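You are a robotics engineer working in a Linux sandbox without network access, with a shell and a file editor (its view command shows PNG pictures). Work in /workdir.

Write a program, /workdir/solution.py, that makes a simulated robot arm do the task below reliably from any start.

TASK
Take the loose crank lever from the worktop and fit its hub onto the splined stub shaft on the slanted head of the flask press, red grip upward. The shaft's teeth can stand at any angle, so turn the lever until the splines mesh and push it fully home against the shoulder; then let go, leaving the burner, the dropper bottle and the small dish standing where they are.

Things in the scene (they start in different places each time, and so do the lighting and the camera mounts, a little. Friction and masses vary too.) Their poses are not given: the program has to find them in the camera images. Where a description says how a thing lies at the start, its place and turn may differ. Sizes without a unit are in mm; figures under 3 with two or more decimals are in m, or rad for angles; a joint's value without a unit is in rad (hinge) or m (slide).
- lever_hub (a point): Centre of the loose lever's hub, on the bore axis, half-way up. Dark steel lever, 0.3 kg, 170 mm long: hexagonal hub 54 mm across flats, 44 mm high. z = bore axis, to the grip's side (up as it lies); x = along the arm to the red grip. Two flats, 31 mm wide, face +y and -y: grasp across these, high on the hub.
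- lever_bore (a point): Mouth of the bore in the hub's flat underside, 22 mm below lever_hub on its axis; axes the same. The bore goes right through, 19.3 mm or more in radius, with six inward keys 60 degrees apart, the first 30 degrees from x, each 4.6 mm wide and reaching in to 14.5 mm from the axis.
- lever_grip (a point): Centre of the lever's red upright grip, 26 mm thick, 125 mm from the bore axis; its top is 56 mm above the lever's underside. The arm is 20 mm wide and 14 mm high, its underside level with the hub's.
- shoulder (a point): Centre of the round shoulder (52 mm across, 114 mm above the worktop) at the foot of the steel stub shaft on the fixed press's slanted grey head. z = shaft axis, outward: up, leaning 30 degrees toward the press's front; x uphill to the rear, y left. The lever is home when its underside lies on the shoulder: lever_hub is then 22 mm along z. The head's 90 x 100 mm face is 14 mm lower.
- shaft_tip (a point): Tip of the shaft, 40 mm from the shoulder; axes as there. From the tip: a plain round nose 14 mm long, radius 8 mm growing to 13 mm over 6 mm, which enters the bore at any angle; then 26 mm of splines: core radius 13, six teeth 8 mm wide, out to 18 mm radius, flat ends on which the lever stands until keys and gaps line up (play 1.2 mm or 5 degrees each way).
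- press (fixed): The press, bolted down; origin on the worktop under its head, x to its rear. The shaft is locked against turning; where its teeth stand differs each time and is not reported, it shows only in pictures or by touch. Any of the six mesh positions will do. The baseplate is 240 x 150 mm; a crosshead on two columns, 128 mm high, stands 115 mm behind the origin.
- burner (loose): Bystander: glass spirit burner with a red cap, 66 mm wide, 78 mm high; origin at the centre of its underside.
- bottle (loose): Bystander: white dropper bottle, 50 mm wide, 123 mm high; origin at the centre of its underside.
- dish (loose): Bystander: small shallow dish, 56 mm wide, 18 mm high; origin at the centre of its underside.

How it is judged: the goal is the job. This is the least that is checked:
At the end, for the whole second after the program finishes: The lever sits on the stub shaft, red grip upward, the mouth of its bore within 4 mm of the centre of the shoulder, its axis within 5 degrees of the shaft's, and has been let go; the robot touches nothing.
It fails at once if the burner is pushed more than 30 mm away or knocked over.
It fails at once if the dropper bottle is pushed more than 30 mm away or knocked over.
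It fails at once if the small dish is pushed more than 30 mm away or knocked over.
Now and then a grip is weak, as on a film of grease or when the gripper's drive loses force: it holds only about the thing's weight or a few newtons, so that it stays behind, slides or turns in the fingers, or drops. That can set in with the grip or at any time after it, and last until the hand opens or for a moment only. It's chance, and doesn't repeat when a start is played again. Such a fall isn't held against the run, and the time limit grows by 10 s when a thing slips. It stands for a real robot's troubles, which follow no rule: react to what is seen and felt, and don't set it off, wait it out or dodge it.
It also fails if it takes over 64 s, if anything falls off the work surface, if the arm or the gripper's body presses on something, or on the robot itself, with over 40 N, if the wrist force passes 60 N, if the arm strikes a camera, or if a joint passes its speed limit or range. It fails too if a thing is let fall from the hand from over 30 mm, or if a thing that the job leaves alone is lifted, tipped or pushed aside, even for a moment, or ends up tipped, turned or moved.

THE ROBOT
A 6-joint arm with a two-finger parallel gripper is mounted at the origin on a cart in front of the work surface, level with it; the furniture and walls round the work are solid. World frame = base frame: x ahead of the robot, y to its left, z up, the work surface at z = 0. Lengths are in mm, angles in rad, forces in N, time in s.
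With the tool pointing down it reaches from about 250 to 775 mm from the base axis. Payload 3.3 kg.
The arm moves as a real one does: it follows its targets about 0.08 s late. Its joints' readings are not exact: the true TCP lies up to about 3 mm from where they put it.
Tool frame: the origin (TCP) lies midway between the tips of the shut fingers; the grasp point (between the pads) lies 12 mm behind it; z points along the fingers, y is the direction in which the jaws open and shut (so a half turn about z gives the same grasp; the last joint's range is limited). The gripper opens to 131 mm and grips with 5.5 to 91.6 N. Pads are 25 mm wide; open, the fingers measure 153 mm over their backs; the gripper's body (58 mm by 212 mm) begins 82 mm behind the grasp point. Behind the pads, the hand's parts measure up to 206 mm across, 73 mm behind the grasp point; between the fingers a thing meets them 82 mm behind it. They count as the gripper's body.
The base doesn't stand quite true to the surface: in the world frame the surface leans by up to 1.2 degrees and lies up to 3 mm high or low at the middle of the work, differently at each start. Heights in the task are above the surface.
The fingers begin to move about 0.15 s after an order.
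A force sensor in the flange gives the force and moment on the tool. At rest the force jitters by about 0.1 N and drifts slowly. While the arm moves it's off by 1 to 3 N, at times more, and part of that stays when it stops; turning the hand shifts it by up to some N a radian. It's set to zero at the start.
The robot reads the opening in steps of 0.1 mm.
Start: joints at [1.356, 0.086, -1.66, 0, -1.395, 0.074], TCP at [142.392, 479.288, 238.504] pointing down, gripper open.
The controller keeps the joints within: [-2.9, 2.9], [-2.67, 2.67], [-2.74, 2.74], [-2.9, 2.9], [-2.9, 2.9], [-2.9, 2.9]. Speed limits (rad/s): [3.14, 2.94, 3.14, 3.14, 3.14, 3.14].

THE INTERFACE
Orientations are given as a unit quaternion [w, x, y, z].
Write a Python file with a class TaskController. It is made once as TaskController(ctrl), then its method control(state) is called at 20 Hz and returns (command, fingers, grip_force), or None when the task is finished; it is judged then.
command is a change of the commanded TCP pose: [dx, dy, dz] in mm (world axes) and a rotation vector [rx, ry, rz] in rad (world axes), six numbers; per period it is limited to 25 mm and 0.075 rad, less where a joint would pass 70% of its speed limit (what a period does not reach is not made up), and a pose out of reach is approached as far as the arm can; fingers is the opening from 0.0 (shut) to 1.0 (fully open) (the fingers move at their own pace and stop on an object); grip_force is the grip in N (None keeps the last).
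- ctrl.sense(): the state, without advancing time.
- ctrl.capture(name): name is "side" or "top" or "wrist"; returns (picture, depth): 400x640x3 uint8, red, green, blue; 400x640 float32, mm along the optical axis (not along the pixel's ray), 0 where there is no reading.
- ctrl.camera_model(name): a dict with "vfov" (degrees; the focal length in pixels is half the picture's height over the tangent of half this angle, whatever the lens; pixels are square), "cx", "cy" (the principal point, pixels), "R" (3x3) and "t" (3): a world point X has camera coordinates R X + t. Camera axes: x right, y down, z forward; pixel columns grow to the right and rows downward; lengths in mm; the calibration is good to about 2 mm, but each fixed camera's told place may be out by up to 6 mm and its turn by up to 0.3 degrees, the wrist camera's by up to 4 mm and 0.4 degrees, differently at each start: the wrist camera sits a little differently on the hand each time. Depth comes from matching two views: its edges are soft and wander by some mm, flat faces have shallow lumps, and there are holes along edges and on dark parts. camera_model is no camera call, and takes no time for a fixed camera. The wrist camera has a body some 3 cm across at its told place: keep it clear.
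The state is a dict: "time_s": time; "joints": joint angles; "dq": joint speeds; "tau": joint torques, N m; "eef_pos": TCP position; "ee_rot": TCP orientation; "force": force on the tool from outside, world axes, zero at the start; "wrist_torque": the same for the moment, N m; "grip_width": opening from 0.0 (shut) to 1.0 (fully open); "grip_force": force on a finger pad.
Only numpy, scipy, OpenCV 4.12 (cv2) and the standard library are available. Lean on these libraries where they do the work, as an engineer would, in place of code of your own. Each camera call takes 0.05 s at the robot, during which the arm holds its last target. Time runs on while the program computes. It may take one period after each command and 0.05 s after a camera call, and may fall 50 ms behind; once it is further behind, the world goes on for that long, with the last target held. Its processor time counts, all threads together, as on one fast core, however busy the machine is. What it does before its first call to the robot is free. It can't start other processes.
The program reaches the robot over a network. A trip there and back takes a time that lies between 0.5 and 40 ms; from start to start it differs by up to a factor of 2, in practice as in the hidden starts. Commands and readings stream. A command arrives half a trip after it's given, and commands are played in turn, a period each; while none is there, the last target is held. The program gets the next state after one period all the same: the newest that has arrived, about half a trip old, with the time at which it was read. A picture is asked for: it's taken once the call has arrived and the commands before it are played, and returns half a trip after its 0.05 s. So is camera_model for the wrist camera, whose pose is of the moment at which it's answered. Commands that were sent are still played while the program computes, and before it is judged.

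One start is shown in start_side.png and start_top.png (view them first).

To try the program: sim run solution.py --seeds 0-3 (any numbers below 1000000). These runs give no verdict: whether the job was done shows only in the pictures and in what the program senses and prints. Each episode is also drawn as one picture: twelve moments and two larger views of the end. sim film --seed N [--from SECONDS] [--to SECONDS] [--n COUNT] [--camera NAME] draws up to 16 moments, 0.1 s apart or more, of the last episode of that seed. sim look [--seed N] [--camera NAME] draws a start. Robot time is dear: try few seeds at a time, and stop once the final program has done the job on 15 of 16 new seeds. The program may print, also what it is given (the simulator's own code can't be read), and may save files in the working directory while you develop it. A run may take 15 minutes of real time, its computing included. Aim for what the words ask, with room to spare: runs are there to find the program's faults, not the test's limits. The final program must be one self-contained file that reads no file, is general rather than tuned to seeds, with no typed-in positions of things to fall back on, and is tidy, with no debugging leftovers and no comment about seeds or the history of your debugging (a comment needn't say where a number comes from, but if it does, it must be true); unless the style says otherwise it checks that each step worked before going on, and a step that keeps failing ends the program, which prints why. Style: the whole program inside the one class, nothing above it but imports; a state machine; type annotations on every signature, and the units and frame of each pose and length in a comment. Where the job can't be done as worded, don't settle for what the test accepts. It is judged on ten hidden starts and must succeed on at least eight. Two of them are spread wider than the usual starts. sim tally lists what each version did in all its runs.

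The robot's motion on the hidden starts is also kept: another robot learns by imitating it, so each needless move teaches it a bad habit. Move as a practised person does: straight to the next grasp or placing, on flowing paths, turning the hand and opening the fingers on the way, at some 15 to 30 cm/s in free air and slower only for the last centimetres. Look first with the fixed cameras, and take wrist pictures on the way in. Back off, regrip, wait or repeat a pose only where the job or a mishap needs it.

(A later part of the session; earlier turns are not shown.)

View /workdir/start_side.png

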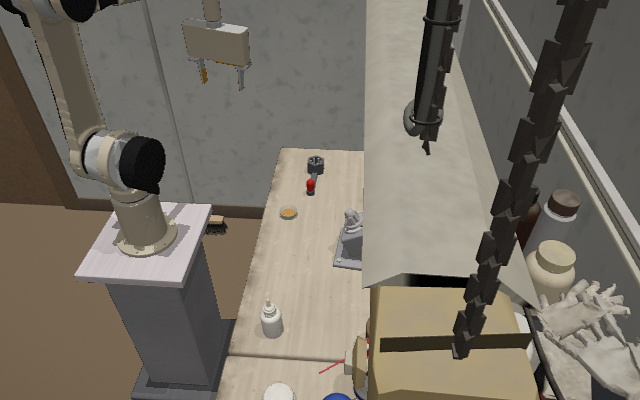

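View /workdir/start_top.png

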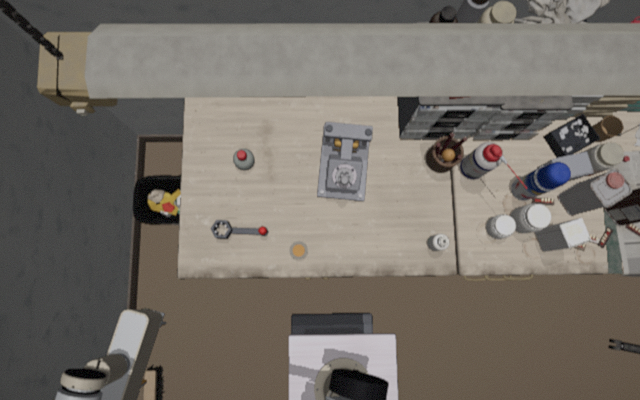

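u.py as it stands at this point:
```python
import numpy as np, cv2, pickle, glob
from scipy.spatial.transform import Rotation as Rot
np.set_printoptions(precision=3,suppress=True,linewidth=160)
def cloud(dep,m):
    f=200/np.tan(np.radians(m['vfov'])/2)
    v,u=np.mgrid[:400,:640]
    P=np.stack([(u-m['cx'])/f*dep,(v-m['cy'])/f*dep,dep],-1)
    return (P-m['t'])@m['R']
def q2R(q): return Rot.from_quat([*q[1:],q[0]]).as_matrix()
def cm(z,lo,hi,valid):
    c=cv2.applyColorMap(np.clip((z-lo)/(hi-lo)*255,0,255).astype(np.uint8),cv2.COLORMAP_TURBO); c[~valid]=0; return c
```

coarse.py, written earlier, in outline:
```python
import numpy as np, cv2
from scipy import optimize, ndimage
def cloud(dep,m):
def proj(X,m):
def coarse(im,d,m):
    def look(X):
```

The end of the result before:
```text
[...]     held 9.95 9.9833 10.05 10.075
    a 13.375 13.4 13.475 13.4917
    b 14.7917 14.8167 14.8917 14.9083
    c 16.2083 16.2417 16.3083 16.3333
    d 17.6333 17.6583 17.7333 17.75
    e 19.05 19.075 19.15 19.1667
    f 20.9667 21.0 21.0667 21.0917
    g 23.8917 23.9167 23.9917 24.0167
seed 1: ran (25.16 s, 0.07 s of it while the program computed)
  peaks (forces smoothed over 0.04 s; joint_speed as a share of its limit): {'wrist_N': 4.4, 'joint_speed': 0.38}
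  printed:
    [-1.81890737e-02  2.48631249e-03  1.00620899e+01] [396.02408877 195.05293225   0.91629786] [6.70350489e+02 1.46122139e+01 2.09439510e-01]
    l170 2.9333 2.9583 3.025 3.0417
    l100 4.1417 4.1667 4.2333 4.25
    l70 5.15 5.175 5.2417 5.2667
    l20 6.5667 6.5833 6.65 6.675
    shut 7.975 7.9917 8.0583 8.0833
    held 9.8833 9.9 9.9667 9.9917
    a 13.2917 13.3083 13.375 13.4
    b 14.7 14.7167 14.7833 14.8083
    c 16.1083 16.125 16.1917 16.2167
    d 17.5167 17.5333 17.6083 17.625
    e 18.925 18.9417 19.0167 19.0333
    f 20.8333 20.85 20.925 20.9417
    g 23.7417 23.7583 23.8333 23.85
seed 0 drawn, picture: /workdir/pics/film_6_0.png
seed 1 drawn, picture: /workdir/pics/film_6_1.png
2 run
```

```bash
cd /workdir; python3 -c "
from u import *
for k,f in enumerate(sorted(glob.glob('d/p1*'))):
    log,pics,info=pickle.load(open(f,'rb'))
    ims=[cv2.putText(p[1][:320,:,::-1].copy(),p[0],(5,20),0,.7,(0,255,255),2) for p in pics if p[0]!='l20']
    cv2.imwrite(f'm{k}.png',np.vstack([np.hstack(ims[i:i+3]) for i in range(0,12,3)]))
"
```

View /workdir/m0.png

View /workdir/pics/film_6_1.png

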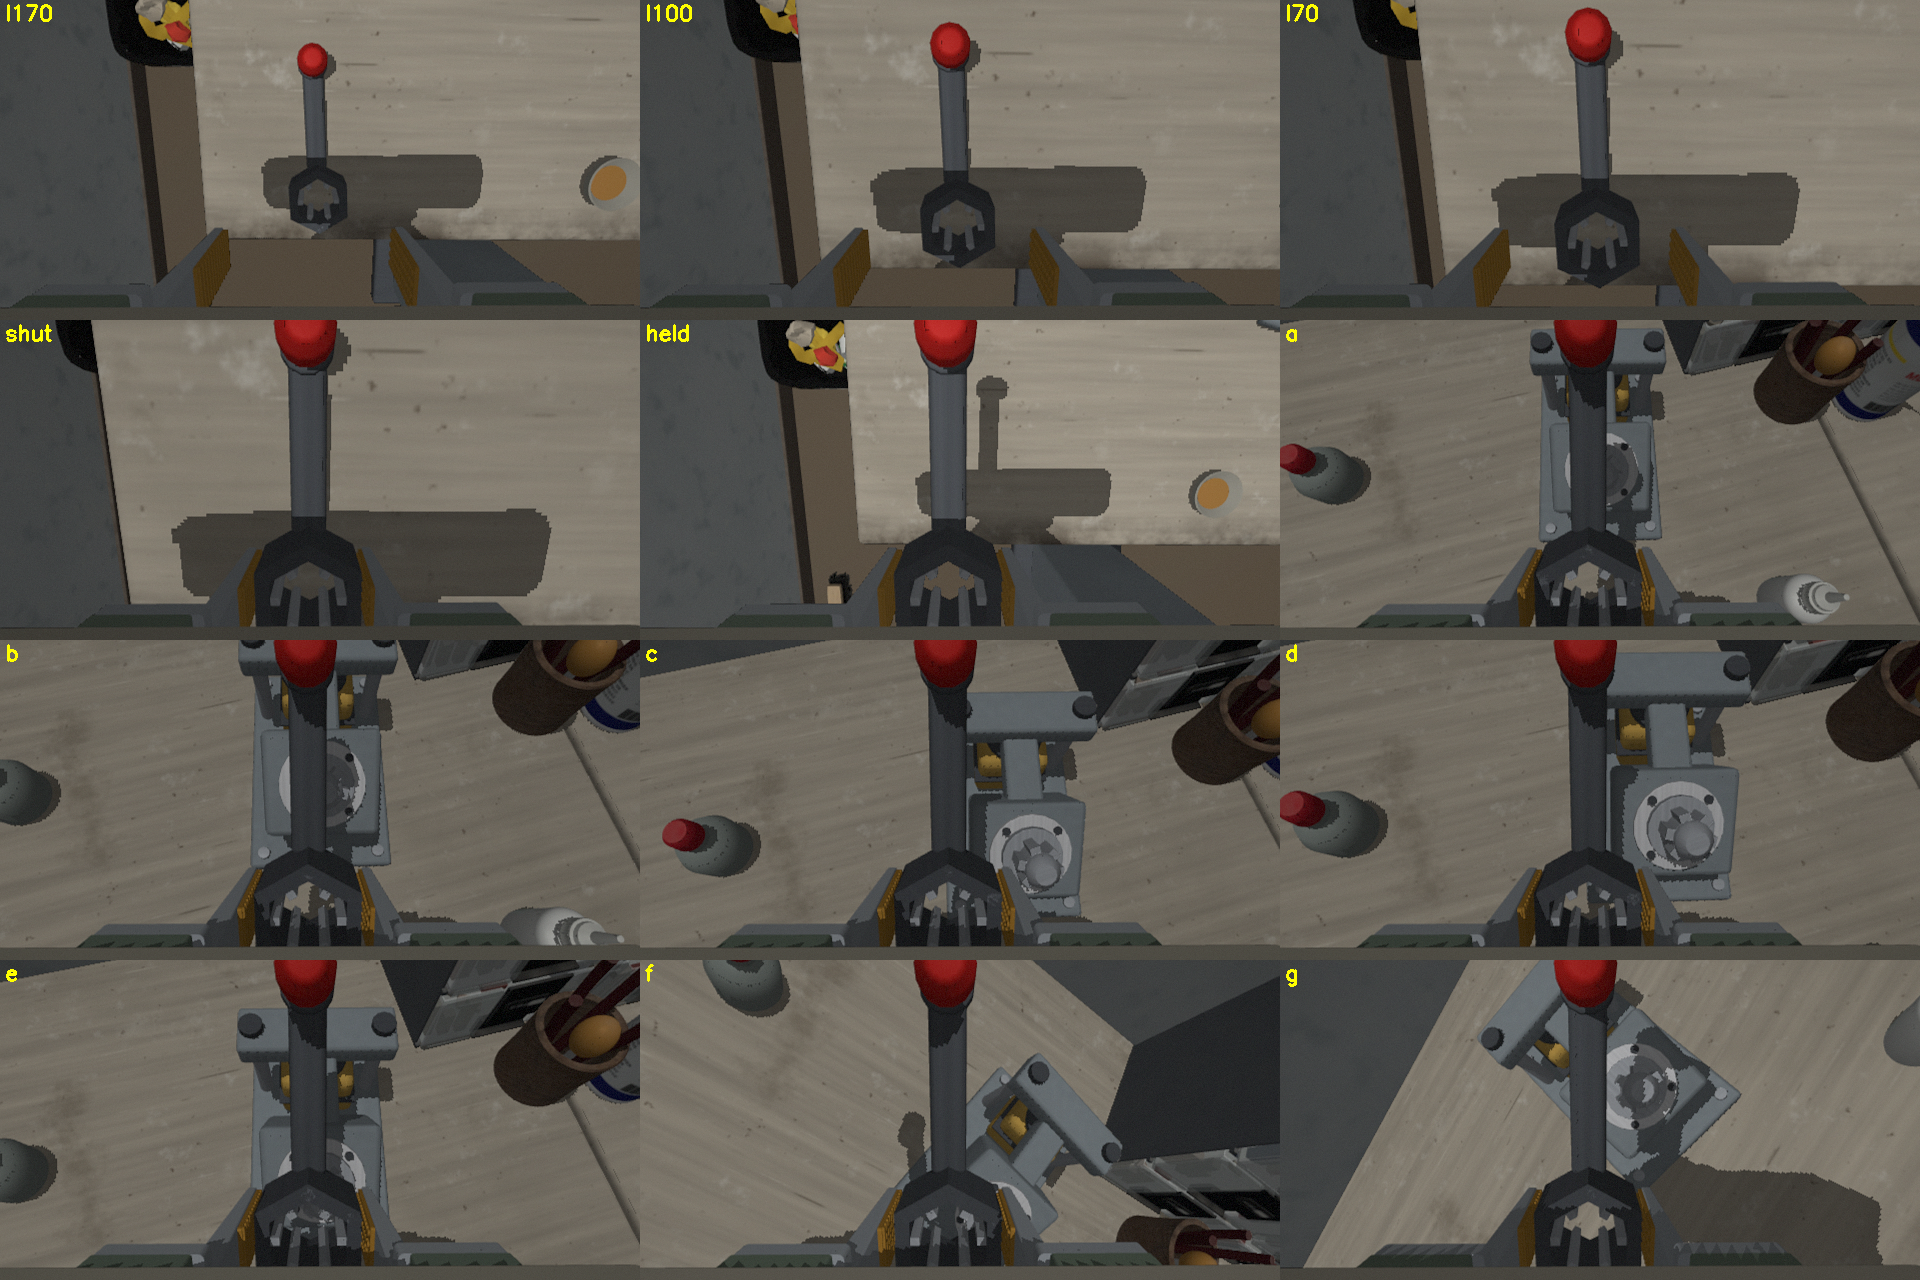

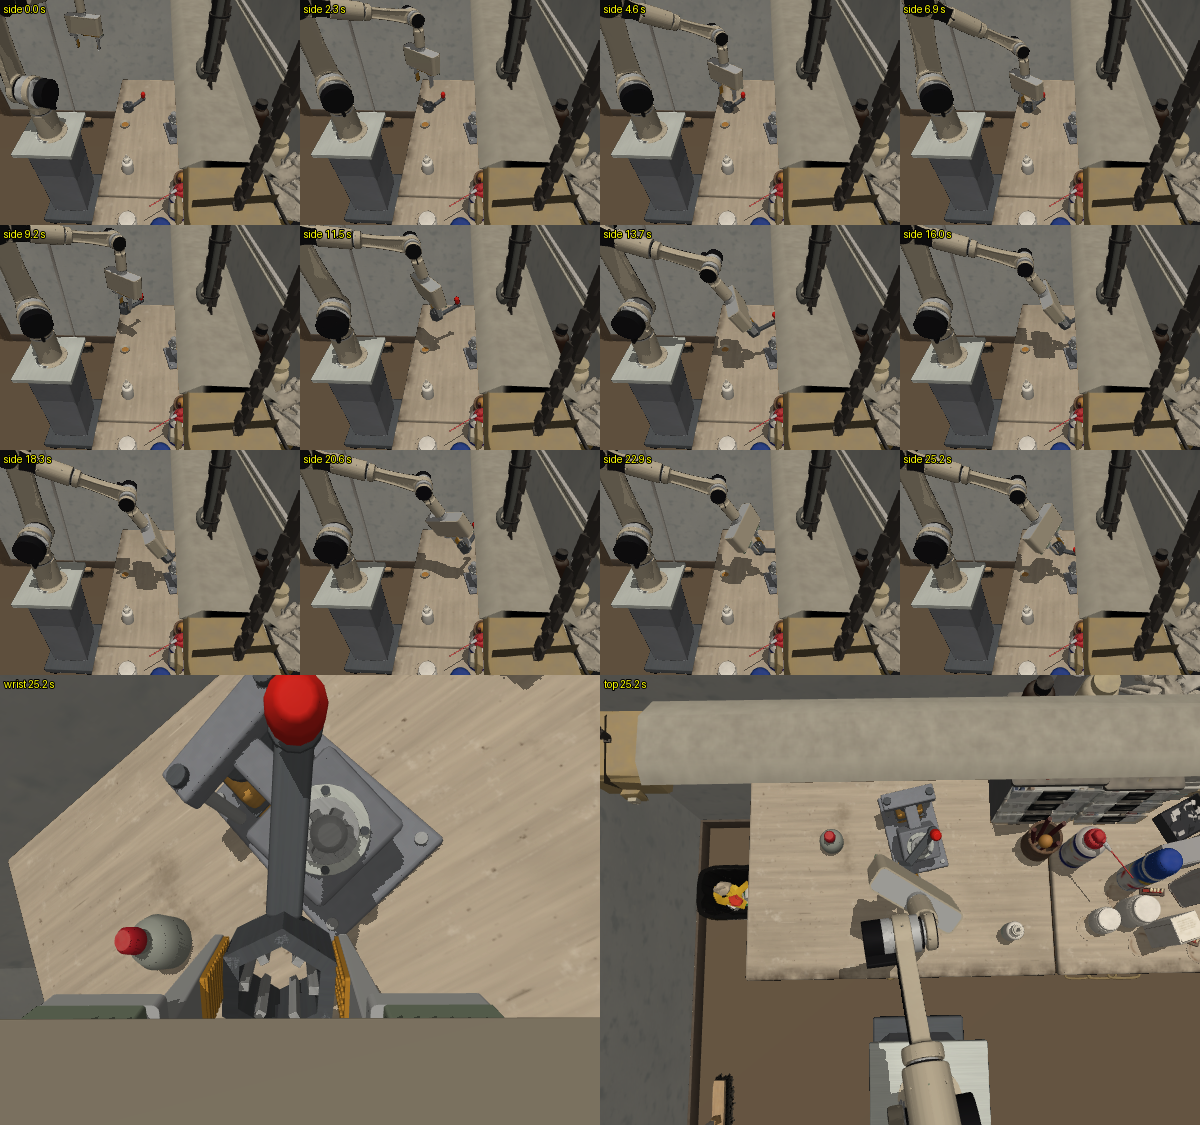

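```bash
cd /workdir; python3 -c "
from u import *; from coarse import proj
rows=[]
for k,f in enumerate(sorted(glob.glob('d/p1*'))):
    log,pics,info=pickle.load(open(f,'rb')); pl,lv,pr,top=info
    sh=np.array([pr[0],pr[1],pl@[pr[0],pr[1],1]+114]); Rp=Rot.from_euler('ZY',[pr[2],-np.pi/6]).as_matrix()
    a=[];b=[]
    for tag,im,d,m,st,_ in pics:
        if tag in 'cdg':
            u,v=proj(sh,m)[0].astype(int); L=(cloud(d,m)-sh)@Rp
            sl=np.s_[v-65:v+65,u-65:u+65]
            a.append(np.clip(im[sl][...,::-1]*1.5,0,255).astype(np.uint8)); b.append(cm(L[...,2],-20,45,d>0)[sl])
    rows+=[np.hstack(a),np.hstack(b)]
cv2.imwrite('m.png',cv2.resize(np.vstack(rows),None,fx=3.6,fy=3.6,interpolation=cv2.INTER_CUBIC))
rows=[]
for k,f in enumerate(sorted(glob.glob('d/p1*'))):
    log,pics,info=pickle.load(open(f,'rb'))
    a=[];b=[]
    for tag,im,d,m,st,_ in pics:
        if tag in ('l100','d'):
            L=(cloud(d,m)-st['eef_pos'])@q2R(st['ee_rot']); sl=np.s_[170:320,220:410]; z=0 if tag=='d' else 80
            a.append(np.clip(im[sl][...,::-1]*2.0,0,255).astype(np.uint8)); b.append(cm(-L[...,2]+z,-25,35,d>0)[sl])
    rows+=[np.hstack(a),np.hstack(b)]
cv2.imwrite('m2.png',cv2.resize(np.vstack([np.hstack(rows[0::2]),np.hstack(rows[1::2])]),None,fx=2.6,fy=2.6,interpolation=cv2.INTER_CUBIC))
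"
cat > kin.py <<'E'
from u import *
from scipy.optimize import least_squares
S=[l[0] for f in glob.glob('d/p1*') for l in pickle.load(open(f,'rb'))[0]][::4]
q=np.array([s['joints'] for s in S]); p=np.array([s['eef_pos'] for s in S]); R=np.array([q2R(s['ee_rot']) for s in S])
print(q.min(0),q.max(0))
import itertools
def rots(q,sg,axes):
    M=np.tile(np.eye(3),(len(q),1,1)); out=[]
    for i in range(6):
        M=M@Rot.from_euler(axes[i],sg[i]*q[:,i]).as_matrix(); out.append(M)
    return out
res=[]
for axes in ('zyyzyz','zyyxyx'):
  for sg in itertools.product((1,-1),repeat=6):
    o=rots(q,sg,axes); D=np.einsum('nji,njk->nik',o[-1],R); res.append((D.std(0).sum(),axes,sg,D.mean(0)))
res.sort(key=lambda r:r[0]); print(res[:3])
_,axes,sg,D=res[0]; o=rots(q,sg,axes)
A=np.concatenate([np.tile(np.eye(3),(len(q),1,1))]+o,2).reshape(-1,21)
x=np.linalg.lstsq(A,p.ravel(),rcond=1e-7)[0]; print(x.reshape(-1,3),abs(A@x-p.ravel()).max())
E
python3 kin.py
```

View /workdir/m.png

View /workdir/m2.png

```text
[-0.025 -0.304 -2.241 -0.461 -1.395 -0.896] [ 1.356  0.395 -1.578  0.186 -0.611  1.683]
[(np.float64(1.3223345803963354e-15), 'zyyzyz', (1, 1, -1, 1, -1, 1), array([[-1., -0.,  0.],
       [ 0., -1.,  0.],
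       [-0., -0.,  1.]])), (np.float64(1.142093283043417), 'zyyzyz', (1, -1, -1, 1, -1, 1), array([[-0.968, -0.005,  0.015],
       [-0.032, -0.977, -0.05 ],
       [ 0.018, -0.045,  0.946]])), (np.float64(1.4716606878766132), 'zyyzyz', (1, 1, -1, -1, -1, 1), array([[-0.937, -0.084, -0.12 ],
       [ 0.108, -0.933, -0.033],
       [-0.063, -0.08 ,  0.961]]))]
[[ -0.     -0.    139.495]
 [  0.      4.493 139.495]
 [ -0.      4.493 391.76 ]
 [ -0.      4.493 236.1  ]
 [  0.    -25.22  236.1  ]
 [ -0.    -25.22  174.15 ]
 [  0.     -0.    174.15 ]] 7.247535904753022e-13
```

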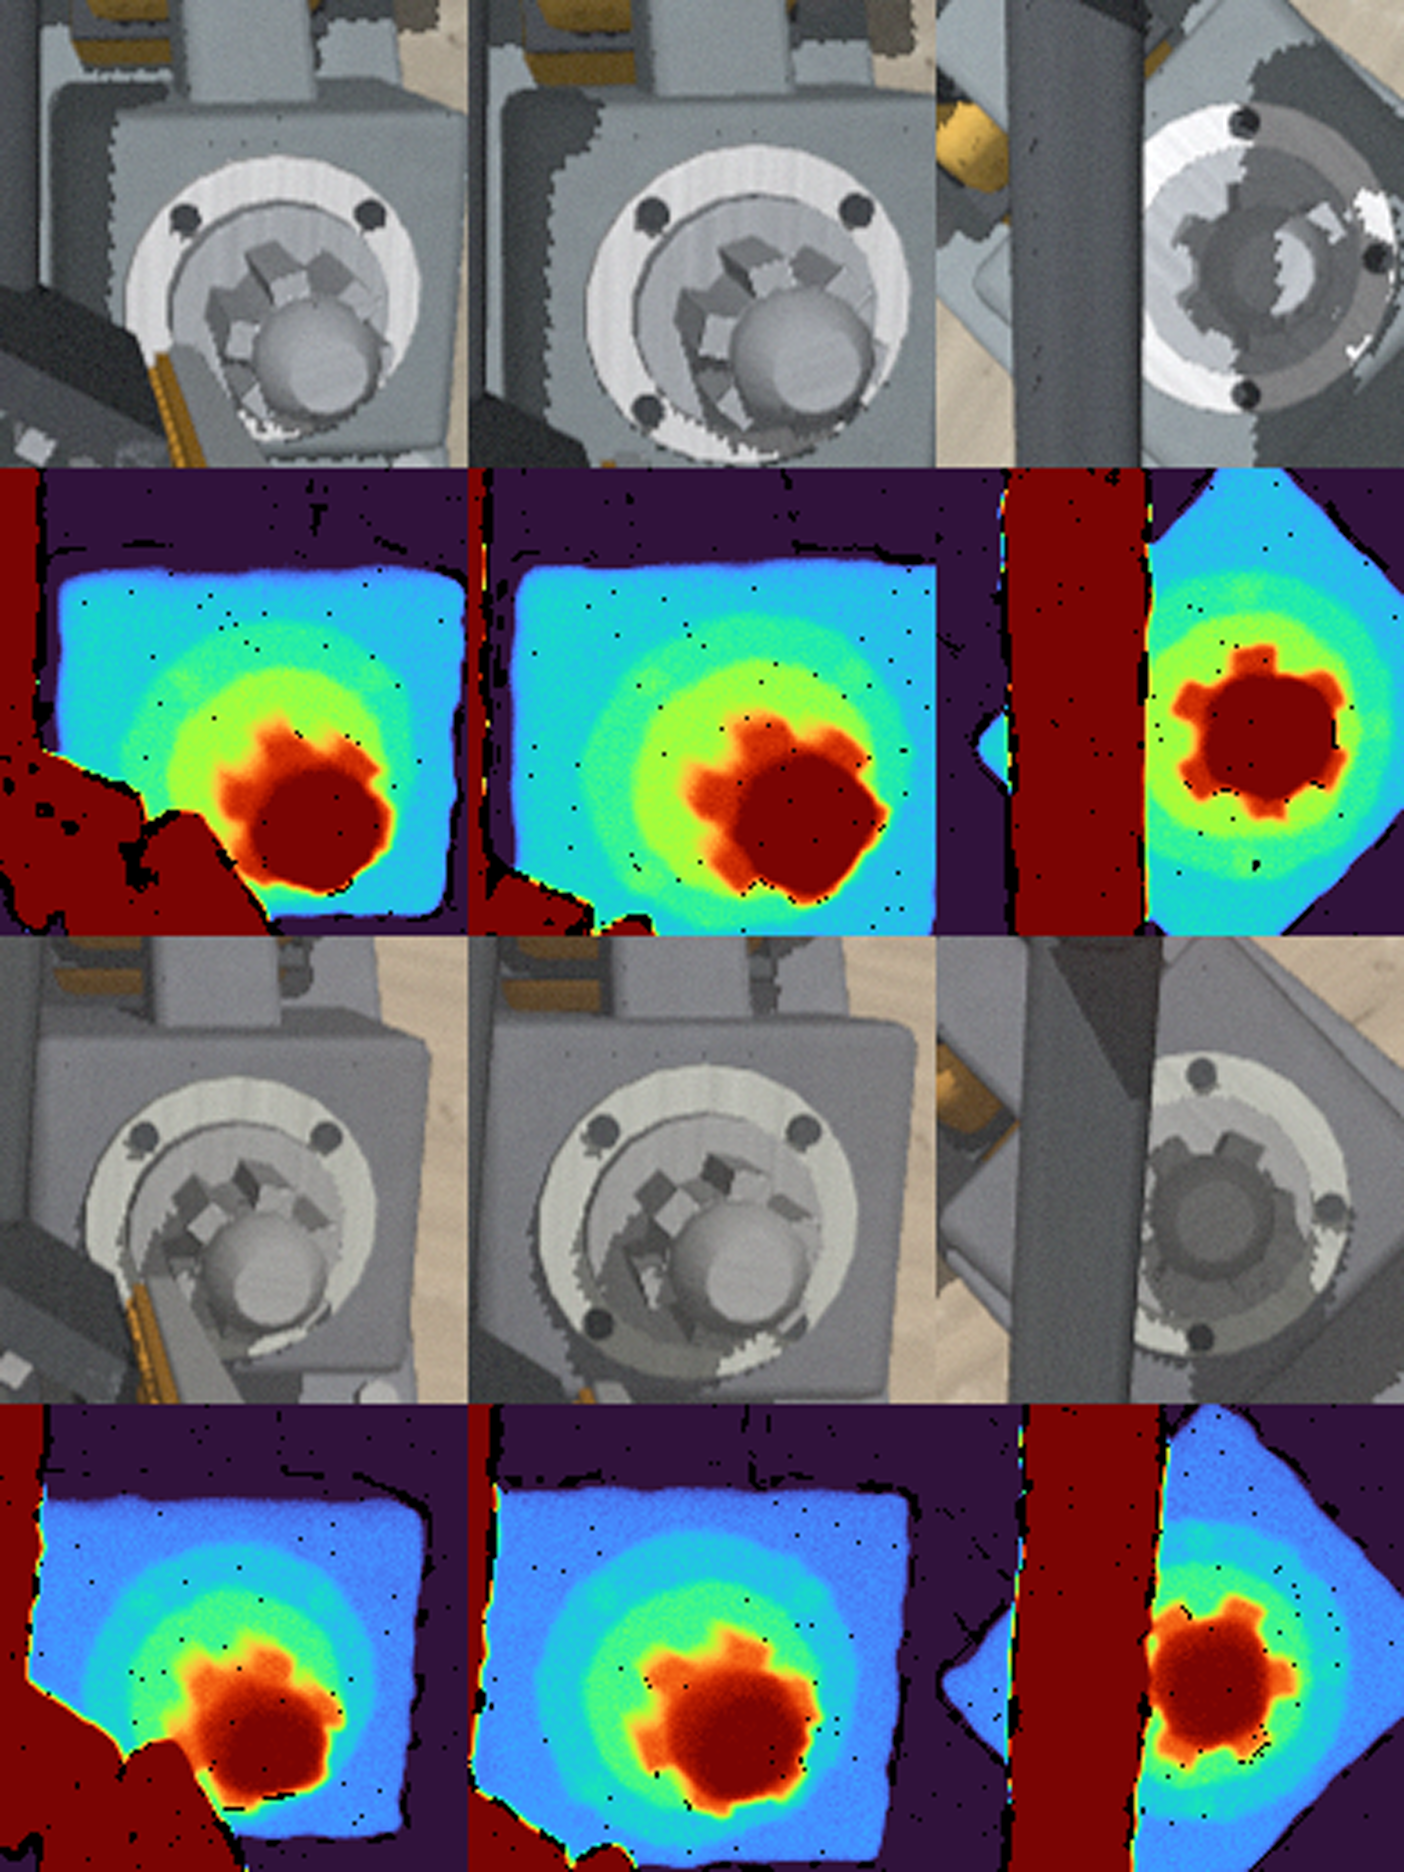

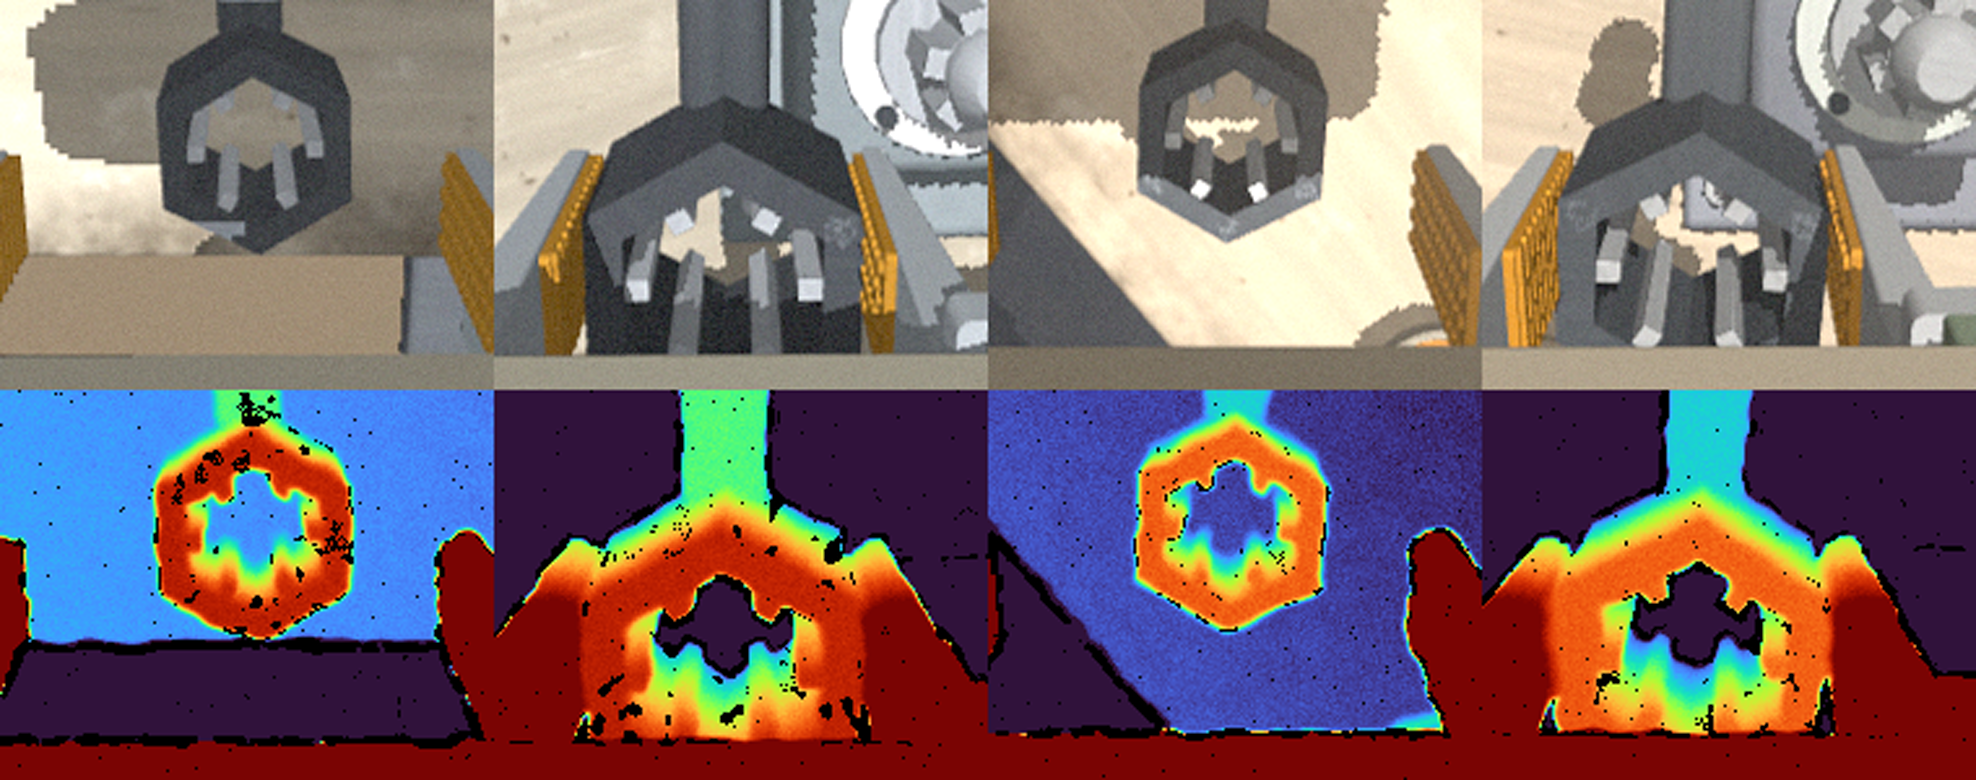

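```bash
cd /workdir; cat > fit.py <<'E'
from u import *
from coarse import proj
from scipy.optimize import least_squares
import time
def prism(d2,z,lo,hi):
    dz=np.maximum(lo-z,z-hi)
    return np.minimum(np.maximum(d2,dz),0)+np.hypot(np.maximum(d2,0),np.maximum(dz,0))
def fold(x,y,ph):
    a=(np.arctan2(y,x)-ph+np.pi/6)%(np.pi/3)-np.pi/6; r=np.hypot(x,y); return r*np.cos(a),abs(r*np.sin(a))
def lever(P):
    x,y,z=P.T; u,w=fold(x,y,np.pi/6)
    hub=np.maximum(u-27,np.minimum(19.3-u,np.maximum(14.5-u,w-2.3)))
    return np.minimum.reduce([prism(hub,z,0,44),prism(np.maximum(abs(y)-10,abs(x-77)-50),z,0,14),prism(np.hypot(x-125,y)-13,z,0,56)])
def shaft(P,ph):
    x,y,z=P.T; r=np.hypot(x,y); u,w=fold(x,y,ph)
    nose=np.maximum(r-13,(r-8-(40-z)*5/6)*.768)
    return np.minimum.reduce([prism(nose,z,-5,40),prism(np.maximum(u-18,w-4),z,-5,26),prism(r-26,z,-20,0),prism(r-36,z,-20,-6),prism(np.maximum(abs(x)-45,abs(y)-50),z,-60,-14)])
def fit(sdf,X,R,p,extra=(),scales=(3,.7)):
    L=(X-p)@R; x=np.r_[np.zeros(6),extra]
    def f(x): return sdf((L-x[:3])@Rot.from_rotvec(x[3:6]/50).as_matrix(),*(x[6:]/15))
    for s in scales: r=least_squares(f,x,loss='cauchy',f_scale=s,max_nfev=12,xtol=1e-3,ftol=1e-3); x=r.x
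    return R@Rot.from_rotvec(x[3:6]/50).as_matrix(),p+R@x[:3],x[6:]/15,np.mean(abs(r.fun)<1)
def draw(im,m,R,p,curves,K=5,c=None):
    o=cv2.resize(np.clip(im[...,::-1]*1.7,0,255).astype(np.uint8),None,fx=K,fy=K,interpolation=cv2.INTER_CUBIC)
    for C in curves:
        uv=(proj(C@R.T+p,m)[0]+.5)*K-.5
        cv2.polylines(o,[np.rint(uv*16).astype(np.int32)],True,(0,255,0),1,cv2.LINE_AA,4)
    u,v=(proj(p+R@c,m)[0]*K).astype(int); o=np.pad(o,((250,250),(250,250),(0,0))); return o[v:v+500,u:u+500]
def circ(r,z,n=60,ph=0): t=np.arange(n)*2*np.pi/n+ph; return np.c_[r*np.cos(t),r*np.sin(t),np.full(n,z)]
def boxes(a,b,w,z,ph): return [np.array([[a,-w,z],[b,-w,z],[b,w,z],[a,w,z]])@Rot.from_euler('z',ph+k*np.pi/3).as_matrix().T for k in range(6)]
if __name__=='__main__':
  out=[];out2=[];accS=[];accL=[]
  for k,f in enumerate(sorted(glob.glob('d/p1*'))):
    log,pics,info=pickle.load(open(f,'rb')); pl,lv,pr,top=info
    for tag,im,d,m,st,_ in pics:
        X=cloud(d,m)[::2,::2][d[::2,::2]>0]; Rt=q2R(st['ee_rot']); pt=st['eef_pos']
        if tag in 'cdg':
            p=np.array([pr[0],pr[1],pl@[pr[0],pr[1],1]+114]); R=Rot.from_euler('ZY',[pr[2],-np.pi/6]).as_matrix()
            L=(X-p)@R; Y=X[(np.hypot(L[:,0],L[:,1])<44)&(L[:,2]>-25)&(L[:,2]<50)]
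            t=time.time(); R,p,e,q=fit(shaft,Y,R,p,[0],(3,))
            ph=np.radians(np.arange(0,60,3)); L=(Y-p)@R; c=[np.minimum(abs(shaft(L,a)),2).sum() for a in ph]
            R,p,e,q=fit(shaft,Y,R,p,[ph[np.argmin(c)]*15],(.7,))
            a=np.arctan2(-R[1,2],-R[0,2]); R0=Rot.from_euler('ZY',[a,-np.pi/6]).as_matrix(); dd=Rot.from_matrix(R0.T@R).as_rotvec()[2]
            print(tag,p,R[:,2],np.degrees(e+dd)%60,q,len(Y),time.time()-t)
            out.append(draw(im,m,R,p,[circ(26,0),circ(36,-6),circ(8,40)]+boxes(13,18,4,26,e[0]),c=[0,0,10])); accS.append((Y-p)@R)
        if tag in ('l170','l100','l70','held','d','g'):
            if tag[0]=='l': R=Rot.from_euler('z',lv[2]).as_matrix(); p=np.array([lv[0],lv[1],pl@[lv[0],lv[1],1]])
            else: R=Rt@np.diag([1,-1,-1]); p=pt+Rt@[0,0,20]
            L=(X-p)@R; Y=X[(lever(L)<8)&(L[:,2]>8)&((abs(L[:,1])<24)|(tag[0]=='l'))]
            t=time.time(); R,p,e,q=fit(lever,Y,R,p)
            if tag[0]=='l': print('  L',tag,p,Rot.from_matrix(R).as_euler('ZYX',True),q,len(Y),time.time()-t)
            else: print('  L',tag,(p-pt)@Rt,Rot.from_matrix(np.diag([1,-1,-1])@Rt.T@R).as_euler('ZYX',True),q,len(Y),time.time()-t)
            accL.append((Y-p)@R)
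            if tag in('l100','d','g'): out2.append(draw(im,m,R,p,[circ(31.18,44,6),circ(31.18,0,6),circ(22.3,44,6)]+boxes(14.5,19.3,2.3,44,np.pi/6),c=[0,0,30]))
  cv2.imwrite('m.png',np.vstack([np.hstack(out[:3]),np.hstack(out[3:]),np.hstack(out2[:3]),np.hstack(out2[3:])]))
  S=np.vstack(accS); L=np.vstack(accL); o=np.full((900,1500,3),255,np.uint8)
  for x,y in zip(np.hypot(S[:,0],S[:,1]),S[:,2]): o[int(np.clip(320-y*7,0,899)),int(x*7)]=0
  for x,y,z in L:
      if abs(y)<5: o[int(np.clip(880-z*7,0,899)),int(300+x*7)]=0
      if 45<x<100: o[int(np.clip(300-z*7,0,899)),int(700+y*7)]=0
  cv2.imwrite('m2.png',o)
  r=np.hypot(S[:,0],S[:,1])
  for a in range(20,44,1): print(a,np.median(S[(r>a)&(r<a+1),2]).round(2),end='; ')
E
python3 fit.py
```

View /workdir/m.png

View /workdir/m2.png

```text
  L l170 [377.88  376.877   7.261] [-0.554  0.423  0.878] 0.5330769230769231 1300 0.09235072135925293
  L l100 [380.891 375.      7.23 ] [0.255 0.302 0.925] 0.553722902921772 2122 0.0986015796661377
  L l70 [374.097 372.139   7.342] [2.237 0.368 1.161] 0.7739675516224189 2712 0.11726927757263184
  L held [-1.642  2.252 14.327] [0.713 0.222 1.   ] 0.5541701302299806 3609 0.07992792129516602
c [602.078 -27.288 117.676] [-0.288  0.141  0.947] [33.278] 0.2742690058479532 1710 0.09382033348083496
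d [593.351 -30.276 113.748] [-0.48   0.102  0.872] [19.878] 0.6823204419889503 2172 0.15004444122314453
  L d [-0.668  1.195 14.209] [-0.253  0.322  0.815] 0.5983122362869199 3555 0.10111236572265625
g [594.137 -28.289 113.729] [-0.495  0.101  0.863] [16.522] 0.6273504273504273 1170 0.06959366798400879
  L g [-1.595 -0.684 14.292] [-0.531  0.242  1.303] 0.5490030890199382 3561 0.09380197525024414
  L l170 [390.743 185.927   1.83 ] [49.126  0.853  0.937] 0.7700440528634361 1135 0.09865713119506836
  L l100 [394.473 191.038   2.094] [49.963  0.837  0.473] 0.539494895217625 1861 0.07523679733276367
  L l70 [390.963 185.183   2.319] [49.106  0.89   1.393] 0.8230383973288815 2396 0.14109039306640625
  L held [-1.92  -2.778 21.216] [-3.432  0.93   0.799] 0.6091075794621027 3272 0.08687567710876465
c [656.599  12.827 110.413] [-0.466 -0.108  0.878] [46.654] 0.6906558328496808 1723 0.13327455520629883
d [656.634  12.295 110.002] [-0.47  -0.108  0.876] [47.145] 0.6725829051844933 2141 0.15100932121276855
  L d [-1.993 -2.845 21.231] [-3.363  0.947  0.594] 0.6160905475680636 3269 0.05636310577392578
g [659.189  13.083 111.403] [-0.489 -0.122  0.864] [46.255] 0.6412955465587045 1235 0.09399986267089844
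  L g [-2.089 -3.392 21.128] [-3.522  0.95   1.024] 0.6206160414760598 3279 0.09727191925048828
20 0.74; 21 0.51; 22 0.51; 23 0.49; 24 -0.11; 25 -1.64; 26 -4.8; 27 -6.42; 28 -6.85; 29 -7.06; 30 -7.28; 31 -7.34; 32 -7.26; 33 -7.44; 34 -8.1; 35 -9.54; 36 -11.54; 37 -12.83; 38 -13.27; 39 -13.42; 40 -13.44; 41 -13.4; 42 -13.72; 43 -13.68;
```

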